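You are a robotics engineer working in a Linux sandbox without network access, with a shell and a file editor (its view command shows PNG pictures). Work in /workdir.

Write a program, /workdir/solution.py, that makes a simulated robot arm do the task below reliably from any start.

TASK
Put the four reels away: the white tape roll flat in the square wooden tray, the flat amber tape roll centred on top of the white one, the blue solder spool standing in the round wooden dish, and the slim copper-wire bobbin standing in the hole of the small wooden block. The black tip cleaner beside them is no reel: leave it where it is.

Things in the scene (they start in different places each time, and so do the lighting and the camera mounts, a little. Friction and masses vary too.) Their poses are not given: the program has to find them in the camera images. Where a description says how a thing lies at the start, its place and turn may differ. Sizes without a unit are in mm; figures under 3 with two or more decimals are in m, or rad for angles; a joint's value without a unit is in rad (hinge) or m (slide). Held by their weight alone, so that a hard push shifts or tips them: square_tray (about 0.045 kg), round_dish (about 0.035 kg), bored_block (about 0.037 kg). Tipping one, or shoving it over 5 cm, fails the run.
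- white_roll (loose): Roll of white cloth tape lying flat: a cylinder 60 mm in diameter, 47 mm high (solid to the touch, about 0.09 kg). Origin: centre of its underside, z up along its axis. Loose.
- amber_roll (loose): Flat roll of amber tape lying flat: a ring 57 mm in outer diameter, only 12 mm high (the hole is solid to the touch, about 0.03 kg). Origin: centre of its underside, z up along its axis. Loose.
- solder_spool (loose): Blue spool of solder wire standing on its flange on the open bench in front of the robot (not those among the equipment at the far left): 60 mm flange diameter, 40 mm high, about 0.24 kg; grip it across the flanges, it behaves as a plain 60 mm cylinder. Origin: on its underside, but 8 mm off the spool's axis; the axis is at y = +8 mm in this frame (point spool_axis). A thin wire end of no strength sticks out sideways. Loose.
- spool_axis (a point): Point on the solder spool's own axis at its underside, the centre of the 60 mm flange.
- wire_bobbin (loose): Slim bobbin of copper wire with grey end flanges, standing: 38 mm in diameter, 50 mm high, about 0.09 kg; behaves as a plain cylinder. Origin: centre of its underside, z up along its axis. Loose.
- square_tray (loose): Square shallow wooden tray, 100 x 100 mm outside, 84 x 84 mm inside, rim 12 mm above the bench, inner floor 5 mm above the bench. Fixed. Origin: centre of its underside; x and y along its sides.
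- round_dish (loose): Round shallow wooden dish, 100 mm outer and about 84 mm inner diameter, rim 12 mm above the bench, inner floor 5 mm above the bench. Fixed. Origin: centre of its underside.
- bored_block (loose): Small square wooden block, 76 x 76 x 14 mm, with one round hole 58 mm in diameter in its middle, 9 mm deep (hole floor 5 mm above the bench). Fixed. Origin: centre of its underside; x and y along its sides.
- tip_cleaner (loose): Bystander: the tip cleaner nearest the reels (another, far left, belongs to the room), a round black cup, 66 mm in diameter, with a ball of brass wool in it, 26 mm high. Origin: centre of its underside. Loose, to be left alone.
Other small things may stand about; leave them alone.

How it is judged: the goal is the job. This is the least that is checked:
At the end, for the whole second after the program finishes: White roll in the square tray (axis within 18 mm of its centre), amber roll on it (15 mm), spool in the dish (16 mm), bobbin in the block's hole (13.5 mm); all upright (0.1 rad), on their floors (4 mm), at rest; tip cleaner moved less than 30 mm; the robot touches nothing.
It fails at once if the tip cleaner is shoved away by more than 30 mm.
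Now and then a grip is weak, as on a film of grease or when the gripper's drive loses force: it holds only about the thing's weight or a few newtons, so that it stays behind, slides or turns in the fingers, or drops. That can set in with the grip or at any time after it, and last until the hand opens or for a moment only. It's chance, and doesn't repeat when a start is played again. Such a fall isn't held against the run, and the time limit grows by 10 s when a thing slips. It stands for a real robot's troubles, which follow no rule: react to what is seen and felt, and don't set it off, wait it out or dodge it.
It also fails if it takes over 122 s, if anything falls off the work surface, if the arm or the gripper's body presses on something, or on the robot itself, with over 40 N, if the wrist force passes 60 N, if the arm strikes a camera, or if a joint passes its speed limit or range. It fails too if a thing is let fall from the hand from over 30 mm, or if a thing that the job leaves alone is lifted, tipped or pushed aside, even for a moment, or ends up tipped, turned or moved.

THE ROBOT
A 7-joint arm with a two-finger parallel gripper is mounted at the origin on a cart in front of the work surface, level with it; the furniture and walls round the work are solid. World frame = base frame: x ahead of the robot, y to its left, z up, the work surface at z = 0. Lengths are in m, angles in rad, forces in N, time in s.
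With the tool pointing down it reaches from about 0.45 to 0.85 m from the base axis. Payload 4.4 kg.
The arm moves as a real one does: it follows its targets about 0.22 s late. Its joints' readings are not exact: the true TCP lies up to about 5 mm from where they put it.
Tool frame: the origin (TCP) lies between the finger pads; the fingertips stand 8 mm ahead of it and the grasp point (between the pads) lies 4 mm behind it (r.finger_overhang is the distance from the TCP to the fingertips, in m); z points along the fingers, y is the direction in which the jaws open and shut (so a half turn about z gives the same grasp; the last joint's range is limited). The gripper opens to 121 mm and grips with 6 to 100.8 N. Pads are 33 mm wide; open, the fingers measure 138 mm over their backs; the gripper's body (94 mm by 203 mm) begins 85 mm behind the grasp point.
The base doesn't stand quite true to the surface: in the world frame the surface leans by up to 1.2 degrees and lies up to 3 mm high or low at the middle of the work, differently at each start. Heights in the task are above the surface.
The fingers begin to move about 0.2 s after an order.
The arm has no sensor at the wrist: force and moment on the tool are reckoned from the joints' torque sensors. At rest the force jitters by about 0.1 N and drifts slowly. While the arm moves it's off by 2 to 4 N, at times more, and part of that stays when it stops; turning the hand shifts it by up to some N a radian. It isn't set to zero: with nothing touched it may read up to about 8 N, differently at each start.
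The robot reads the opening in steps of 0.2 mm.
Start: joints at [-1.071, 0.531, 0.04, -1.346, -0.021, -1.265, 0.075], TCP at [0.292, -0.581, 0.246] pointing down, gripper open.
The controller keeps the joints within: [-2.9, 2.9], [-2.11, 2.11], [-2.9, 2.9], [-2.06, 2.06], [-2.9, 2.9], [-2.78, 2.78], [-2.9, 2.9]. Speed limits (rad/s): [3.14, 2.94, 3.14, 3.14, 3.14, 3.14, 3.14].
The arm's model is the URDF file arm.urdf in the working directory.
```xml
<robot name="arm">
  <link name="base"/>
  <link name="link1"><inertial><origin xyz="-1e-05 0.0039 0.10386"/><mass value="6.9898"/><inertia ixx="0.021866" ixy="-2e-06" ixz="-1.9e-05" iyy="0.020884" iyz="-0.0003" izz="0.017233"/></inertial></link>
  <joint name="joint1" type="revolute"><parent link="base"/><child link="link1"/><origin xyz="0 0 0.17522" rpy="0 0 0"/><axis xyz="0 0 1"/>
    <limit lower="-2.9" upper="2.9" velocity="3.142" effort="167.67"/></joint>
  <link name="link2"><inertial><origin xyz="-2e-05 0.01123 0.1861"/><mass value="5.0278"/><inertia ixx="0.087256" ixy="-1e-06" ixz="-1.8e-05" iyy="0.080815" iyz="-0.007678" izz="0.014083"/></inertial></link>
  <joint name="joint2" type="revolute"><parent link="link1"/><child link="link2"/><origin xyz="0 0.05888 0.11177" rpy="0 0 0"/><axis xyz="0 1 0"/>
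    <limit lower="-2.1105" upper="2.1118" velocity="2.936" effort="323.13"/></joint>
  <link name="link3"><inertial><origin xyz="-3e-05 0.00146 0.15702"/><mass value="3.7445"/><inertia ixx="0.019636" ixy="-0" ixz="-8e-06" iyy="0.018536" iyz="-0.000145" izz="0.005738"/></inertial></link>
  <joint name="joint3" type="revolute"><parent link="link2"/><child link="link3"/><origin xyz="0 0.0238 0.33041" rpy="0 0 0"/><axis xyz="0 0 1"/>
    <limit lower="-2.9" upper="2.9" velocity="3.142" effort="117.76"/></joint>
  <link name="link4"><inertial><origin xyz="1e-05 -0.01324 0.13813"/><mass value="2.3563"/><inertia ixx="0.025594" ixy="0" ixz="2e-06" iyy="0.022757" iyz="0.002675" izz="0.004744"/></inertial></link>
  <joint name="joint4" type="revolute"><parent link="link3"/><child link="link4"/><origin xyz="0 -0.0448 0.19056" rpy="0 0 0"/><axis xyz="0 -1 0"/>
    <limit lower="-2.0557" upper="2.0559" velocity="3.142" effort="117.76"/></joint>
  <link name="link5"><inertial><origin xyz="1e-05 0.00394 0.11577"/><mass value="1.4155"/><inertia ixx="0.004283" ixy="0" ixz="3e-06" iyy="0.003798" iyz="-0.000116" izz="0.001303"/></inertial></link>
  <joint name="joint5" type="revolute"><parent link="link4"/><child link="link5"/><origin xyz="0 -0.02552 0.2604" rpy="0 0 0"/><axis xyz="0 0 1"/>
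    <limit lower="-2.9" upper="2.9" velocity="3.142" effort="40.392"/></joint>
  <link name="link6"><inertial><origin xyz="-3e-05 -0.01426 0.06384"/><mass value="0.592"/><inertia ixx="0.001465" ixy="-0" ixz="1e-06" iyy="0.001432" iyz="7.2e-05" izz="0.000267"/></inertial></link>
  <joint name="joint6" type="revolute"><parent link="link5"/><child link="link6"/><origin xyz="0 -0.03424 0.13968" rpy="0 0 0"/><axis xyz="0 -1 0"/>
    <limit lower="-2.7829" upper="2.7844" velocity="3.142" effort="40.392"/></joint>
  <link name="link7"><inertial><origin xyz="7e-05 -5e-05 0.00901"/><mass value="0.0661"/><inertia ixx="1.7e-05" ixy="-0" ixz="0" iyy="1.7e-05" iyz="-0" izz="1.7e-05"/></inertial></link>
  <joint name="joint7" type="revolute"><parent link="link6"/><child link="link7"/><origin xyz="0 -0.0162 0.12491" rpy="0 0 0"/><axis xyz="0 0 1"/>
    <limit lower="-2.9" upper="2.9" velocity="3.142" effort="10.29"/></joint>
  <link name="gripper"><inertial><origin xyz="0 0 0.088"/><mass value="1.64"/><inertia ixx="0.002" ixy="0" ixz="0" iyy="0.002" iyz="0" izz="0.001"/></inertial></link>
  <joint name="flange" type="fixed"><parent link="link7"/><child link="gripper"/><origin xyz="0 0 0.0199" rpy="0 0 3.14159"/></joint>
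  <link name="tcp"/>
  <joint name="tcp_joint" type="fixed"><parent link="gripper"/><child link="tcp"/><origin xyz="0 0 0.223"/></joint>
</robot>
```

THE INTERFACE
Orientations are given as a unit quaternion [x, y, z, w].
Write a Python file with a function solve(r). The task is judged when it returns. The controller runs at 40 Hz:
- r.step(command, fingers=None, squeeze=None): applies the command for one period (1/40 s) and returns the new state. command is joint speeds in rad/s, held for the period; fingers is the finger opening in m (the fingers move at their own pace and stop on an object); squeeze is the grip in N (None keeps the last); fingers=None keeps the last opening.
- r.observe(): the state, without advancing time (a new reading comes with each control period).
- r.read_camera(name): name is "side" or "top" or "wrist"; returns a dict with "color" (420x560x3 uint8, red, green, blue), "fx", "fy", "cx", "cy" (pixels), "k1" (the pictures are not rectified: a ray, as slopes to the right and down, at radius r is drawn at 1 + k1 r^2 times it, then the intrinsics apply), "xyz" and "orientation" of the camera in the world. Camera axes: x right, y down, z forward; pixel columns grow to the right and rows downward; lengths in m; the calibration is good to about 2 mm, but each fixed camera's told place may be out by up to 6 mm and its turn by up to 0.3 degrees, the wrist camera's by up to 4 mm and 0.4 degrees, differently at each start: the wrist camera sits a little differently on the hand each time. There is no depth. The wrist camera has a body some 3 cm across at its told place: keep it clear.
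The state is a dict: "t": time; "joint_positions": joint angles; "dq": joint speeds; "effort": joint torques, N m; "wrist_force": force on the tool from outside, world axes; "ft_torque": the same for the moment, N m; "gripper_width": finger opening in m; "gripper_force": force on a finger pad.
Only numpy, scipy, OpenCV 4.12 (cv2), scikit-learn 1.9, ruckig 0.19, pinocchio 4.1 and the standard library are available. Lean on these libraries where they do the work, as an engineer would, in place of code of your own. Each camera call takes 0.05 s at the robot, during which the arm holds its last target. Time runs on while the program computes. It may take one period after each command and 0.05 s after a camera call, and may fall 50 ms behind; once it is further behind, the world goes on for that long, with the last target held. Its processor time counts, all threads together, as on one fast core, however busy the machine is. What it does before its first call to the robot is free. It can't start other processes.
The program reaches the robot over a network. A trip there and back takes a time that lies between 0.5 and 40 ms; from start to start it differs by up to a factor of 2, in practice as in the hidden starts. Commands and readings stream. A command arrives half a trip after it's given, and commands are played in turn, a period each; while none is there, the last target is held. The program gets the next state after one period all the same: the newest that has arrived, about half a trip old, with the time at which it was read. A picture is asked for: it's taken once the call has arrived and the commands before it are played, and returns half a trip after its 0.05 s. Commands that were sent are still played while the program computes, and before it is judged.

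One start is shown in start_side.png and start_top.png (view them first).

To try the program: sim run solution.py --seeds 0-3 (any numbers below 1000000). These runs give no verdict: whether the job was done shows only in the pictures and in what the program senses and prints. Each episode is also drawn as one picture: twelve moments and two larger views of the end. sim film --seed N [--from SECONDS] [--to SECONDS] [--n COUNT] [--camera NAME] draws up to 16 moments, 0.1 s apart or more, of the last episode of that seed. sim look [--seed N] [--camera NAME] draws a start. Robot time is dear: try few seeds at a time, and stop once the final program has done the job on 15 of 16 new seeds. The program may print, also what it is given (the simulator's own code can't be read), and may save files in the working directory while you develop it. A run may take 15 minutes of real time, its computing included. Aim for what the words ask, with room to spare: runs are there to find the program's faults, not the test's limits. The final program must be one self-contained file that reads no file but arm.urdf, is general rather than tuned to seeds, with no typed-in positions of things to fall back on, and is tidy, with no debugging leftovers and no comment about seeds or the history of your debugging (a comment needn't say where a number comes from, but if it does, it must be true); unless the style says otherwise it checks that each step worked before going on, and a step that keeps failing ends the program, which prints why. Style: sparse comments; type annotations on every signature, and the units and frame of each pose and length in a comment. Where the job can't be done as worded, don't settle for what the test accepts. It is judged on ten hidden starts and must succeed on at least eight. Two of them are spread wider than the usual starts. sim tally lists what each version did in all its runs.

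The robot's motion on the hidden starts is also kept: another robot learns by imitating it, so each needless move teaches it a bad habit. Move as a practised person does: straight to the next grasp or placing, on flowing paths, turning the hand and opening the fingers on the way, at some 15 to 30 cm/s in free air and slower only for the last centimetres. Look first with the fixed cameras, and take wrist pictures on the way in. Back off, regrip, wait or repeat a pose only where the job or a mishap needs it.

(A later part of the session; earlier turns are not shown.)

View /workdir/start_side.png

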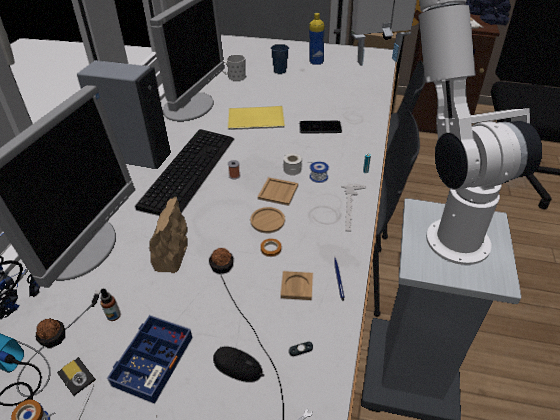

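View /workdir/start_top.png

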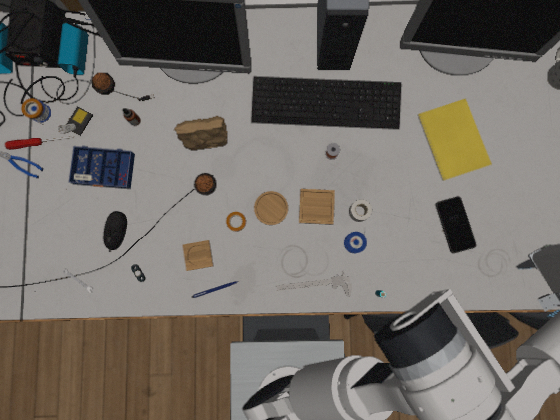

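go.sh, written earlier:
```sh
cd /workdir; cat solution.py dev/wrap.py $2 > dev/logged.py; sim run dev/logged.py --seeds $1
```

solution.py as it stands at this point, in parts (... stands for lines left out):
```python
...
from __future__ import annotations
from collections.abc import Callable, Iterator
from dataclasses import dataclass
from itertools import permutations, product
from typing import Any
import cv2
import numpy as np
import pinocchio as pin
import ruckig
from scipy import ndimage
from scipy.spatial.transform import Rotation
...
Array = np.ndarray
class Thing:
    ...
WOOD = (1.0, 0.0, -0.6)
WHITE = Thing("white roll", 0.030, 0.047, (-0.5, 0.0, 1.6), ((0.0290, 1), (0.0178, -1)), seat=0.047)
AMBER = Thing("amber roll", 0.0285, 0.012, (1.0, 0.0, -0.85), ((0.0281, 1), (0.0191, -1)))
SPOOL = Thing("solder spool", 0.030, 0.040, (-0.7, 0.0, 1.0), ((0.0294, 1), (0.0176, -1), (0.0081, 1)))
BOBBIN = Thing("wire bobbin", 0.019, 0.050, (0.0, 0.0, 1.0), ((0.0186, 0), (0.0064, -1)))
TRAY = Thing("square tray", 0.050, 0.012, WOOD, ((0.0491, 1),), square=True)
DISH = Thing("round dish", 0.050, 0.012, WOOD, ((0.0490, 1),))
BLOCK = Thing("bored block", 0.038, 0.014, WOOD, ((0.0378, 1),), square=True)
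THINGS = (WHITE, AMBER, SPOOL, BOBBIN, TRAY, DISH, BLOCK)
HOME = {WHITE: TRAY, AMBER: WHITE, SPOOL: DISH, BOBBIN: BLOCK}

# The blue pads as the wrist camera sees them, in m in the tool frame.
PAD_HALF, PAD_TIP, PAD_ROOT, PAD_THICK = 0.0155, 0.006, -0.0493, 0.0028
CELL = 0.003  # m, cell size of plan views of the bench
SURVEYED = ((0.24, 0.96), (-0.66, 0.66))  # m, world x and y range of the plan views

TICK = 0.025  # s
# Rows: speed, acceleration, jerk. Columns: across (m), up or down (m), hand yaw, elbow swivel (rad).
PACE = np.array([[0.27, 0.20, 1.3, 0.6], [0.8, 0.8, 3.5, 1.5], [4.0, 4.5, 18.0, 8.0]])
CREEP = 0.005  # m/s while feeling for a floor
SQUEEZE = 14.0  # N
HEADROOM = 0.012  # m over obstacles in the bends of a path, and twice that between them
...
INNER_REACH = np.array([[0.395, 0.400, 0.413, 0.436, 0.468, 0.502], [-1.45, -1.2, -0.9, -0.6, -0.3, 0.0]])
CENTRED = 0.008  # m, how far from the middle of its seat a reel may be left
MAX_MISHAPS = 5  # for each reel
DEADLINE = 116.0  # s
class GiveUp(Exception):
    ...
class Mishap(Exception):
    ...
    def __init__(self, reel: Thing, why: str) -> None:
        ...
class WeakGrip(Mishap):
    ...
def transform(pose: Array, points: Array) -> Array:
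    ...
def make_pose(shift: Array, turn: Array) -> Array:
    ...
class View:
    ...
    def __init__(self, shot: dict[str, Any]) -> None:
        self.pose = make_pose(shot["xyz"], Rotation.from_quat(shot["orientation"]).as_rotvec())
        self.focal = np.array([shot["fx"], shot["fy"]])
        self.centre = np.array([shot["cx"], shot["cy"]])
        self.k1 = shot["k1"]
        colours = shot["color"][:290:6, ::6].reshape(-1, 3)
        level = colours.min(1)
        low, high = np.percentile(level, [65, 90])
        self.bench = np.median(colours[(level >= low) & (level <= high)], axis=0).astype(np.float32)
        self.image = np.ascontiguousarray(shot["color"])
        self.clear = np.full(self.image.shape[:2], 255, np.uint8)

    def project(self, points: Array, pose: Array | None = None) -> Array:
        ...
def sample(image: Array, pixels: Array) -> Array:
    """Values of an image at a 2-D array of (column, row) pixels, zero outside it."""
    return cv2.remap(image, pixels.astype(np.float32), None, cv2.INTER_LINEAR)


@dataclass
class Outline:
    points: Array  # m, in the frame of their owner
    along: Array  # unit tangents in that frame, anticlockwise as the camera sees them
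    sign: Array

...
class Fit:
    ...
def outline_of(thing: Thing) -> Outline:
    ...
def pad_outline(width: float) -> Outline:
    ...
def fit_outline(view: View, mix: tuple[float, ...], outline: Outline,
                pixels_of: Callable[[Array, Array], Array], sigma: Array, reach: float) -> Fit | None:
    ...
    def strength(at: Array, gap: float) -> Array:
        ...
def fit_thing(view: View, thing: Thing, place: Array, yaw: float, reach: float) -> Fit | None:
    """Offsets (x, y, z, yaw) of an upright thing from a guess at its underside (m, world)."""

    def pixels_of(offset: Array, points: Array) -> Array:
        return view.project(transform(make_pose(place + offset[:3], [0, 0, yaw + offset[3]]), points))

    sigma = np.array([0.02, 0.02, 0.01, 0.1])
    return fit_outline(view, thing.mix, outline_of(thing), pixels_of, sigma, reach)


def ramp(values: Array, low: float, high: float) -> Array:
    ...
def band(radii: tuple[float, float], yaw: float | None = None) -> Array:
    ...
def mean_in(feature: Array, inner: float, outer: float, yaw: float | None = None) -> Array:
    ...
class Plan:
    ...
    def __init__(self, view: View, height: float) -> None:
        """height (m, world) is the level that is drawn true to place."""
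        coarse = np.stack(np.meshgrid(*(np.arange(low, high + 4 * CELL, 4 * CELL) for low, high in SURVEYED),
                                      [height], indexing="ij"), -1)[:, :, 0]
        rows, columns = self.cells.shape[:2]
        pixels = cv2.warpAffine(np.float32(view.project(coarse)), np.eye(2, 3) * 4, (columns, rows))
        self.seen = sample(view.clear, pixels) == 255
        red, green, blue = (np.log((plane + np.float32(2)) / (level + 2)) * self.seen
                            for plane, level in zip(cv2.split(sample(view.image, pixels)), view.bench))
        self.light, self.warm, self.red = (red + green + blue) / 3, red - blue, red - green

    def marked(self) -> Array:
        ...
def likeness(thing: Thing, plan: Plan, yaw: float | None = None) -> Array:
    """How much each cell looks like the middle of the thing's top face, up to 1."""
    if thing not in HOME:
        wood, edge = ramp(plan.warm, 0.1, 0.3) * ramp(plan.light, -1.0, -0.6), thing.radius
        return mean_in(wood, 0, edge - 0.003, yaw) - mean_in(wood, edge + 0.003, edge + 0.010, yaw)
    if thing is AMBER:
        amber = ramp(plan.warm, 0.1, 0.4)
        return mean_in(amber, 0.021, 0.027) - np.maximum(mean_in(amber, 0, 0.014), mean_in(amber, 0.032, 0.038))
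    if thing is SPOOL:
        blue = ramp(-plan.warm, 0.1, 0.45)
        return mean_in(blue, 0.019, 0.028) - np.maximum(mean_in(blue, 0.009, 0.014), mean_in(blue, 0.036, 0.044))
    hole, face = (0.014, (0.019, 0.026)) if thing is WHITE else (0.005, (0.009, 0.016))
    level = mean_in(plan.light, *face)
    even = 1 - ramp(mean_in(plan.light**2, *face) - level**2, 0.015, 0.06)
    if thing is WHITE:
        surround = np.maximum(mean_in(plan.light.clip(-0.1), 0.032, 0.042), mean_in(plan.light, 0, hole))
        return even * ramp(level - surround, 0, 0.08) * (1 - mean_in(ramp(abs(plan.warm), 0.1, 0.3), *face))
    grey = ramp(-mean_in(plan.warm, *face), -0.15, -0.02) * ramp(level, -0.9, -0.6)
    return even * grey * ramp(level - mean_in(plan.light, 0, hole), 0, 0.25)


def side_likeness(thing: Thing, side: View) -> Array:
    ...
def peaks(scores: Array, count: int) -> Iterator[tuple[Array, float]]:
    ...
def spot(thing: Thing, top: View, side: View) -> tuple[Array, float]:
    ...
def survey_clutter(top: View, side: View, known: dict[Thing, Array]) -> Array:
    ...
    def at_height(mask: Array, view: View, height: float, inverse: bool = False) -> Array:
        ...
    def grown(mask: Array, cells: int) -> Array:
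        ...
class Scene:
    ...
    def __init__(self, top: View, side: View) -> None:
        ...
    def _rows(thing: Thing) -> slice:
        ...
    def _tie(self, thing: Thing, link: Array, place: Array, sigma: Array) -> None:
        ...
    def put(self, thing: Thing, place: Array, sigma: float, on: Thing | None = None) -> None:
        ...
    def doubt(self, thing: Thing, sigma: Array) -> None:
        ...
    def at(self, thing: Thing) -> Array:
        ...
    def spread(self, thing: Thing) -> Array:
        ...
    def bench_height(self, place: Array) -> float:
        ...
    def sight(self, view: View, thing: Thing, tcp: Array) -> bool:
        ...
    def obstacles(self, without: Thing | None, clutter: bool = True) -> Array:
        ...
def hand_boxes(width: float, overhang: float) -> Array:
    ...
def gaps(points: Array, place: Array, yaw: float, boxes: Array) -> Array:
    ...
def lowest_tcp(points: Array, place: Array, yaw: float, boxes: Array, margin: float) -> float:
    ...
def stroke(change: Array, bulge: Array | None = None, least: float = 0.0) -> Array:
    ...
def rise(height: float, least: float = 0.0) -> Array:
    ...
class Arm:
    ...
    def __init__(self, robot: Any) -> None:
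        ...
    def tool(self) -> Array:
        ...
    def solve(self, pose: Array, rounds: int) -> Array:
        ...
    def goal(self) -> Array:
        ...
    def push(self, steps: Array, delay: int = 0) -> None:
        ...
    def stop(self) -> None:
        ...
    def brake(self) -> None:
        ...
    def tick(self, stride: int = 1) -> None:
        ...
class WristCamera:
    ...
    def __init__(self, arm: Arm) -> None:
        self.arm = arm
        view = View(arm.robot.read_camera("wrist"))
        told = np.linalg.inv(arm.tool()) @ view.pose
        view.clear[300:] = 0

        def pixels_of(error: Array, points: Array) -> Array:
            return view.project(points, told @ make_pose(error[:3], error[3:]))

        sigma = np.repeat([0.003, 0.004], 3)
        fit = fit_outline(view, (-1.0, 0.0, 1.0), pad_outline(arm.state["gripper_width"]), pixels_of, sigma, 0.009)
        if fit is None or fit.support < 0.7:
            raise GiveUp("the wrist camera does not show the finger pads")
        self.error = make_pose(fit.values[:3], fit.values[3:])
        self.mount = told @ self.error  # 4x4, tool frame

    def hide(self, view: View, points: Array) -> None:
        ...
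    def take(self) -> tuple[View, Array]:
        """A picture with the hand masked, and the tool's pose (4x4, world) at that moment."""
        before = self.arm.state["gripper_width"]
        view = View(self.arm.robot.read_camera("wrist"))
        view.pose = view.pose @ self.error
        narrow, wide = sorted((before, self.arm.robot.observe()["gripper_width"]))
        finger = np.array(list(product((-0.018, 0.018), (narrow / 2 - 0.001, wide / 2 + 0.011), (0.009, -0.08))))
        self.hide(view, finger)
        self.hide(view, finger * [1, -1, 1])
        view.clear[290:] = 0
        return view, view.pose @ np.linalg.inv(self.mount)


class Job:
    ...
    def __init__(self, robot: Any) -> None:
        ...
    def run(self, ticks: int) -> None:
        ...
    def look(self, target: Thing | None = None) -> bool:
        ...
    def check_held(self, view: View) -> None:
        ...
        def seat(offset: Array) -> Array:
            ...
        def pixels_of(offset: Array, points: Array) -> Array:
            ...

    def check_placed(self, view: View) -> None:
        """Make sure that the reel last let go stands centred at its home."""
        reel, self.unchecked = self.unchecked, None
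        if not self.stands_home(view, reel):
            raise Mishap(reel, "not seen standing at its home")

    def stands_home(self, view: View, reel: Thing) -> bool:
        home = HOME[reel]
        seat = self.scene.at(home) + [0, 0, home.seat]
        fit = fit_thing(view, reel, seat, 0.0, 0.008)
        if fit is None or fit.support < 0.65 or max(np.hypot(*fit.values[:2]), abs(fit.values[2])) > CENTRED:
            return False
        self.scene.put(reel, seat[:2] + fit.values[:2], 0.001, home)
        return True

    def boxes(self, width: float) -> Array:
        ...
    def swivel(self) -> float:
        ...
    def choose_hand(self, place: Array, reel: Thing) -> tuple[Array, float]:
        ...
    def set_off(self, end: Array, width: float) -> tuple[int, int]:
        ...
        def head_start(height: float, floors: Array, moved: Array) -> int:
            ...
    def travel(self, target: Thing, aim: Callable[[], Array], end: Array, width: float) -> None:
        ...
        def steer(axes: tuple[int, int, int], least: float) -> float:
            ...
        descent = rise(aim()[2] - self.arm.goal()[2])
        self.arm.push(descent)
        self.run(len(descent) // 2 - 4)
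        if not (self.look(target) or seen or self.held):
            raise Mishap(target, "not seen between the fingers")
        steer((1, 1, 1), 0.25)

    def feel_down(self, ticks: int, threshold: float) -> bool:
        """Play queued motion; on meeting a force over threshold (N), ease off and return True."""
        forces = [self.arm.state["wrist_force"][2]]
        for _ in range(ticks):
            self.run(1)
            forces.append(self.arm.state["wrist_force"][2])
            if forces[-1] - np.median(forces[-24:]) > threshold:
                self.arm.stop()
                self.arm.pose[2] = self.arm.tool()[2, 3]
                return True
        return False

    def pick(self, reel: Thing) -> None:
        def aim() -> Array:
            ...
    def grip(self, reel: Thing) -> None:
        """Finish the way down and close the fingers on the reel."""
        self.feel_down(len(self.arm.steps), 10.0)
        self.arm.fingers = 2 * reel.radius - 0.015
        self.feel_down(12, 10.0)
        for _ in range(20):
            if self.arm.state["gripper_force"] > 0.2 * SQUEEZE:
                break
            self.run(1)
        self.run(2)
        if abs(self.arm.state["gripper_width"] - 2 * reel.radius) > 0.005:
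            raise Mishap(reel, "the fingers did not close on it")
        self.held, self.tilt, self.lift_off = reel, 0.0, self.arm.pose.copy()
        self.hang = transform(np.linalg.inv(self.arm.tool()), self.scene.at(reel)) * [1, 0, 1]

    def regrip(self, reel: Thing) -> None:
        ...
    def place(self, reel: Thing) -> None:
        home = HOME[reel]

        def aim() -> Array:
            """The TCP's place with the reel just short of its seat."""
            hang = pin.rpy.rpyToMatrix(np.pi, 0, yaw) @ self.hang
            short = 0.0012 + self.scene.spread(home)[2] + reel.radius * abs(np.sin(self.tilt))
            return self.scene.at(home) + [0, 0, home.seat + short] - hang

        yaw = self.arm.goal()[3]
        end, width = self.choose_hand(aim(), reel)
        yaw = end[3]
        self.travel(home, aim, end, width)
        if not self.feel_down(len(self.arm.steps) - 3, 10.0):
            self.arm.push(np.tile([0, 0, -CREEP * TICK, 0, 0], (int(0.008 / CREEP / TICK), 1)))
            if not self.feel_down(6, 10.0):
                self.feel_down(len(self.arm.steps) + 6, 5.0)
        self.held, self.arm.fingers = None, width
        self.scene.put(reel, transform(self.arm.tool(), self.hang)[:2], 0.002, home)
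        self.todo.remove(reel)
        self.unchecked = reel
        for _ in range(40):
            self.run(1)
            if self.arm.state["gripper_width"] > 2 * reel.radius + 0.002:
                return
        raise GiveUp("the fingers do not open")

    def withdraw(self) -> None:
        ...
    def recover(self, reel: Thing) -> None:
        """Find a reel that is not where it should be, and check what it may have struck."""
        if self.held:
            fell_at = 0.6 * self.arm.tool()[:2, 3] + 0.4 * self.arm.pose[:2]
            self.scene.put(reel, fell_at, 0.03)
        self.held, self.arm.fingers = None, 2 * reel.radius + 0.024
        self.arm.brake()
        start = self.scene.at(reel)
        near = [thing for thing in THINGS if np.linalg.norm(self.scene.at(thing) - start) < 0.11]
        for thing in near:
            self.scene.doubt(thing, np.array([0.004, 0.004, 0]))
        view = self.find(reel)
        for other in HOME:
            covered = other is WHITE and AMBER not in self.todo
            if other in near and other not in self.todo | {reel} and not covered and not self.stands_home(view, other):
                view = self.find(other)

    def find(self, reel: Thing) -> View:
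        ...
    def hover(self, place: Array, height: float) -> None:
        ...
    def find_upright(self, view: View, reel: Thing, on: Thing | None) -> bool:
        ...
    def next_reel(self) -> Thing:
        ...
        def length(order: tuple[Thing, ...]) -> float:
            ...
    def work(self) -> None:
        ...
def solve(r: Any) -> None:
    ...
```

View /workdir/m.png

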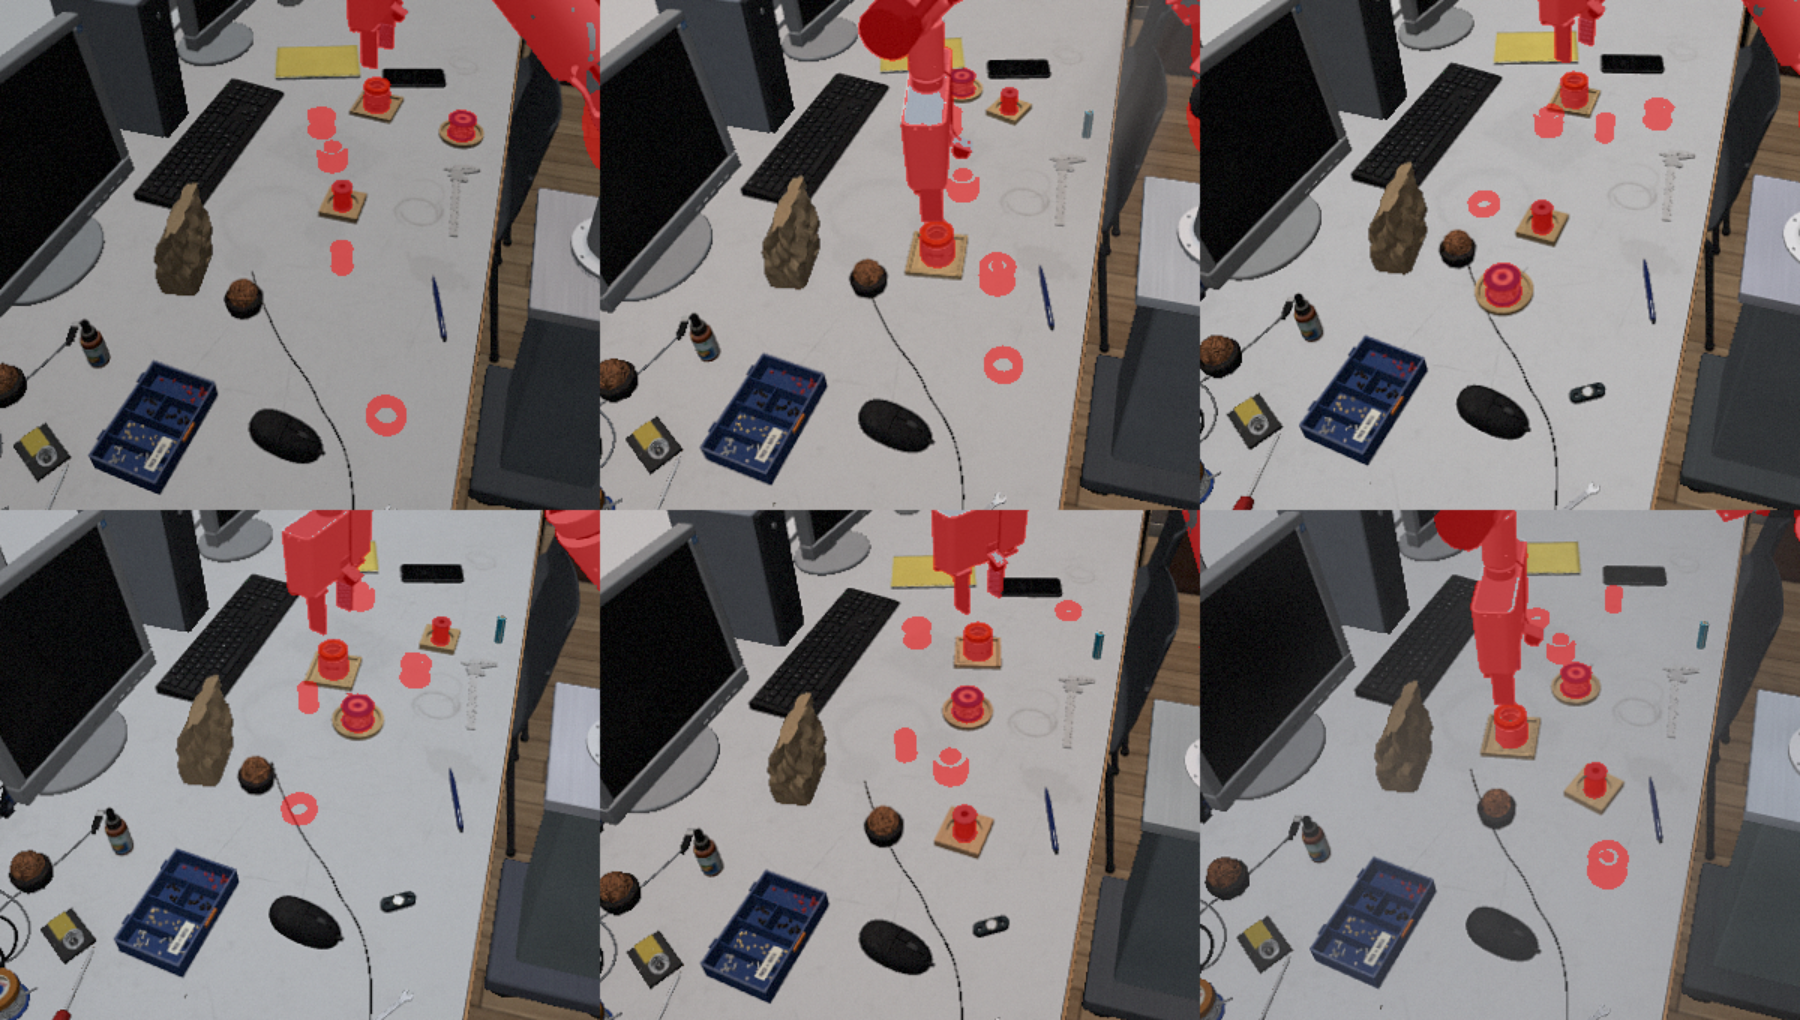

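```bash
cd /workdir; export OPENBLAS_NUM_THREADS=1; python3 - <<'E'
s=open('solution.py').read()
def rep(a,b,n=1):
    global s
    assert s.count(a)==n,(s.count(a),a)
    s=s.replace(a,b)
def between(a,b,new):
    global s
    i=s.index(a);j=s.index(b,i);s=s[:i]+new+s[j:]
rep('''    def feel_down(self, ticks: int, threshold: float) -> bool:
        """Play queued motion; on meeting a force over threshold (N), ease off and return True."""''','''    def feel_down(self, ticks: int) -> None:
        """Play queued motion, but stop and ease off if the hand comes down on something."""''')
rep('''            if forces[-1] - np.median(forces[-24:]) > threshold:''','''            threshold = 5.0 if np.abs(self.arm.state["dq"]).max() < 0.03 else 10.0  # N; motion disturbs the reading
            if forces[-1] - np.median(forces[-14:]) > threshold:''')
rep('''                self.arm.pose[2] = self.arm.tool()[2, 3]
                return True
        return False
''','''                self.arm.pose[2] = self.arm.tool()[2, 3]
                return
''')
rep("self.feel_down(len(self.arm.steps), 10.0)","self.feel_down(len(self.arm.steps))");rep("self.feel_down(12, 10.0)","self.feel_down(12)")
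between("        if not self.feel_down(len","        self.held, self.arm.fingers = None, width",'''        creep = np.tile([0, 0, -CREEP * TICK, 0, 0], (int(0.008 / CREEP / TICK), 1))
        self.arm.push(creep, len(self.arm.steps) - 3)
        self.feel_down(len(self.arm.steps) + 6)
''')
rep("The TCP's place with the reel just short","The TCP's place (m, world) with the reel just short")
rep("self.seen","seen",2)
rep("[:290:6, ::6]","[:HAND_ROW:6, ::6]");rep("view.clear[290:] = 0","view.clear[HAND_ROW:] = 0");rep("view.clear[300:] = 0","view.clear[HAND_ROW + 10:] = 0")
rep("CELL = 0.003","HAND_ROW = 290  # wrist pictures show the gripper's body from about this row down\nCELL = 0.003")
rep("    sign: Array\n","    sign: Array  # as in Thing.edges\n")
rep('''        """height (m, world) is the level that is drawn true to place."""''','''        """height (m, world) is the level that is drawn true to place; cells are x, y (m, world)."""''')
rep('''    def stands_home(self, view: View, reel: Thing) -> bool:
        home = HOME[reel]
        seat = self.scene.at(home) + [0, 0, home.seat]
''','''    def stands_home(self, view: View, reel: Thing) -> bool:
        home = HOME[reel]
        seat = self.scene.at(home) + [0, 0, home.seat]  # m, world
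''')
rep("0.4 * self.arm.pose[:2]\n","0.4 * self.arm.pose[:2]  # m, world\n")
rep("Offsets (x, y, z, yaw) of an upright thing from a guess at its underside (m, world).","Offsets (x, y, z, yaw) of an upright thing from a guessed underside (m, world) and yaw (rad).")
rep("    hole, face = (0.014, (0.019, 0.026)) if thing is WHITE else (0.005, (0.009, 0.016))","    hole, face = (0.014, (0.019, 0.026)) if thing is WHITE else (0.005, (0.009, 0.016))  # radii, m")
rep('''    """How much each cell looks like the middle of the thing's top face, up to 1."""''','''    """How much each cell looks like the middle of the thing's top face (if square, at yaw in rad), up to 1."""''')
open('solution.py','w').write(s)
E
awk 'length>120{print FILENAME":"FNR}' solution.py; python3 dev/dry.py 2 && { mv data/run_* old/; sed -i 's/==22+/==26+/' dev/drop.py; sh dev/go.sh 106-107 dev/drop.py; grep -hE "DROP|place|stands|find" data/run_*.txt; }
```

```text
clutter gap 52 cap_0_8 20.9 maxq [1.34 1.04 0.61 2.   0.64 1.26 0.49] dq 1.72 gaps [ 8.  8. 40. 75.] zmax 0.143 sw -0.61
clutter gap 75 cap_1_1 23.2 maxq [1.07 0.96 0.5  2.   0.52 1.26 0.7 ] dq 1.39 gaps [ 8.  8. 39. 60.] zmax 0.143 sw -0.5
seed 106: ran (28.53 s, 1.11 s of it while the program computed)
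  peaks (forces smoothed over 0.04 s; joint_speed as a share of its limit): {'wrist_N': 10.02, 'joint_speed': 0.38}
  printed:
    5.4 s, white roll: slipped out of the fingers
    14.8 s, solder spool: slipped out of the fingers
    24.6 s, wire bobbin: slipped out of the fingers
    Stopped: the wire bobbin is not seen standing anywhere near; it may have toppled or rolled off.
    key 20282
seed 107: ran (19.17 s, 1.07 s of it while the program computed)
  peaks (forces smoothed over 0.04 s; joint_speed as a share of its limit): {'wrist_N': 15.4, 'joint_speed': 0.25}
  printed:
    4.7 s, solder spool: slipped out of the fingers
    7.7 s, solder spool: the grip is weak
    15.4 s, wire bobbin: slipped out of the fingers
    Stopped: the wire bobbin is not seen standing anywhere near; it may have toppled or rolled off.
    key 54621
seed 106 drawn, picture: /workdir/pics/film_25_106.png
seed 107 drawn, picture: /workdir/pics/film_25_107.png
2 run
4.88 p6 DROP white roll [ 574.1 -276.6   61.2]
6.47 p8 stands_home white roll False nofit
6.54 p8 find_upright white roll True [-2.5 -3.7  3.5 -0. ] 0.9 [ 561.5 -285.7   -3.7]
10.68 p14 place white roll underside-seat [ 0.9 -0.2  0.5]
11.35 p15 stands_home white roll True [ 0.9 -0.1  1.3 -0. ] 1.0
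14.39 p18 DROP solder spool [511.5  55.1  64.1]
15.90 p20 stands_home solder spool False nofit
15.90 p20 find_upright solder spool True [-1.  -0.6 -2.1  0. ] 0.99 [521.   74.4   1. ]
20.79 p26 place solder spool underside-seat [0.7 0.3 0.1]
21.41 p27 stands_home solder spool True [-0.   0.3 -0.7  0. ] 0.99
24.23 p30 DROP wire bobbin [413.9 209.5  65.8]
25.74 p31 stands_home wire bobbin False nofit
25.80 p31 find_upright wire bobbin False nofit [423.2 139.   -0. ]
27.04 p32 stands_home wire bobbin False [ 7.5  0.3 -9.8  0. ] 0.31
27.10 p32 find_upright wire bobbin False nofit [423.2 139.   -0. ]
4.26 p6 DROP solder spool [ 424.4 -294.4   66. ]
5.78 p7 stands_home solder spool False nofit
5.83 p7 find_upright solder spool True [-0.9  1.2  0.   0. ] 0.96 [ 425.1 -280.8    1.7]
11.12 p13 place solder spool underside-seat [ 0.6 -0.   0.3]
11.74 p14 stands_home solder spool True [ 0.5 -0.1  0.5  0. ] 0.98
14.96 p17 DROP wire bobbin [460.2 179.7  97.5]
16.39 p18 stands_home wire bobbin False nofit
16.45 p18 find_upright wire bobbin False nofit [4.787e+02 1.095e+02 1.000e-01]
17.68 p19 stands_home wire bobbin False nofit
17.75 p19 find_upright wire bobbin False nofit [4.787e+02 1.095e+02 1.000e-01]
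```

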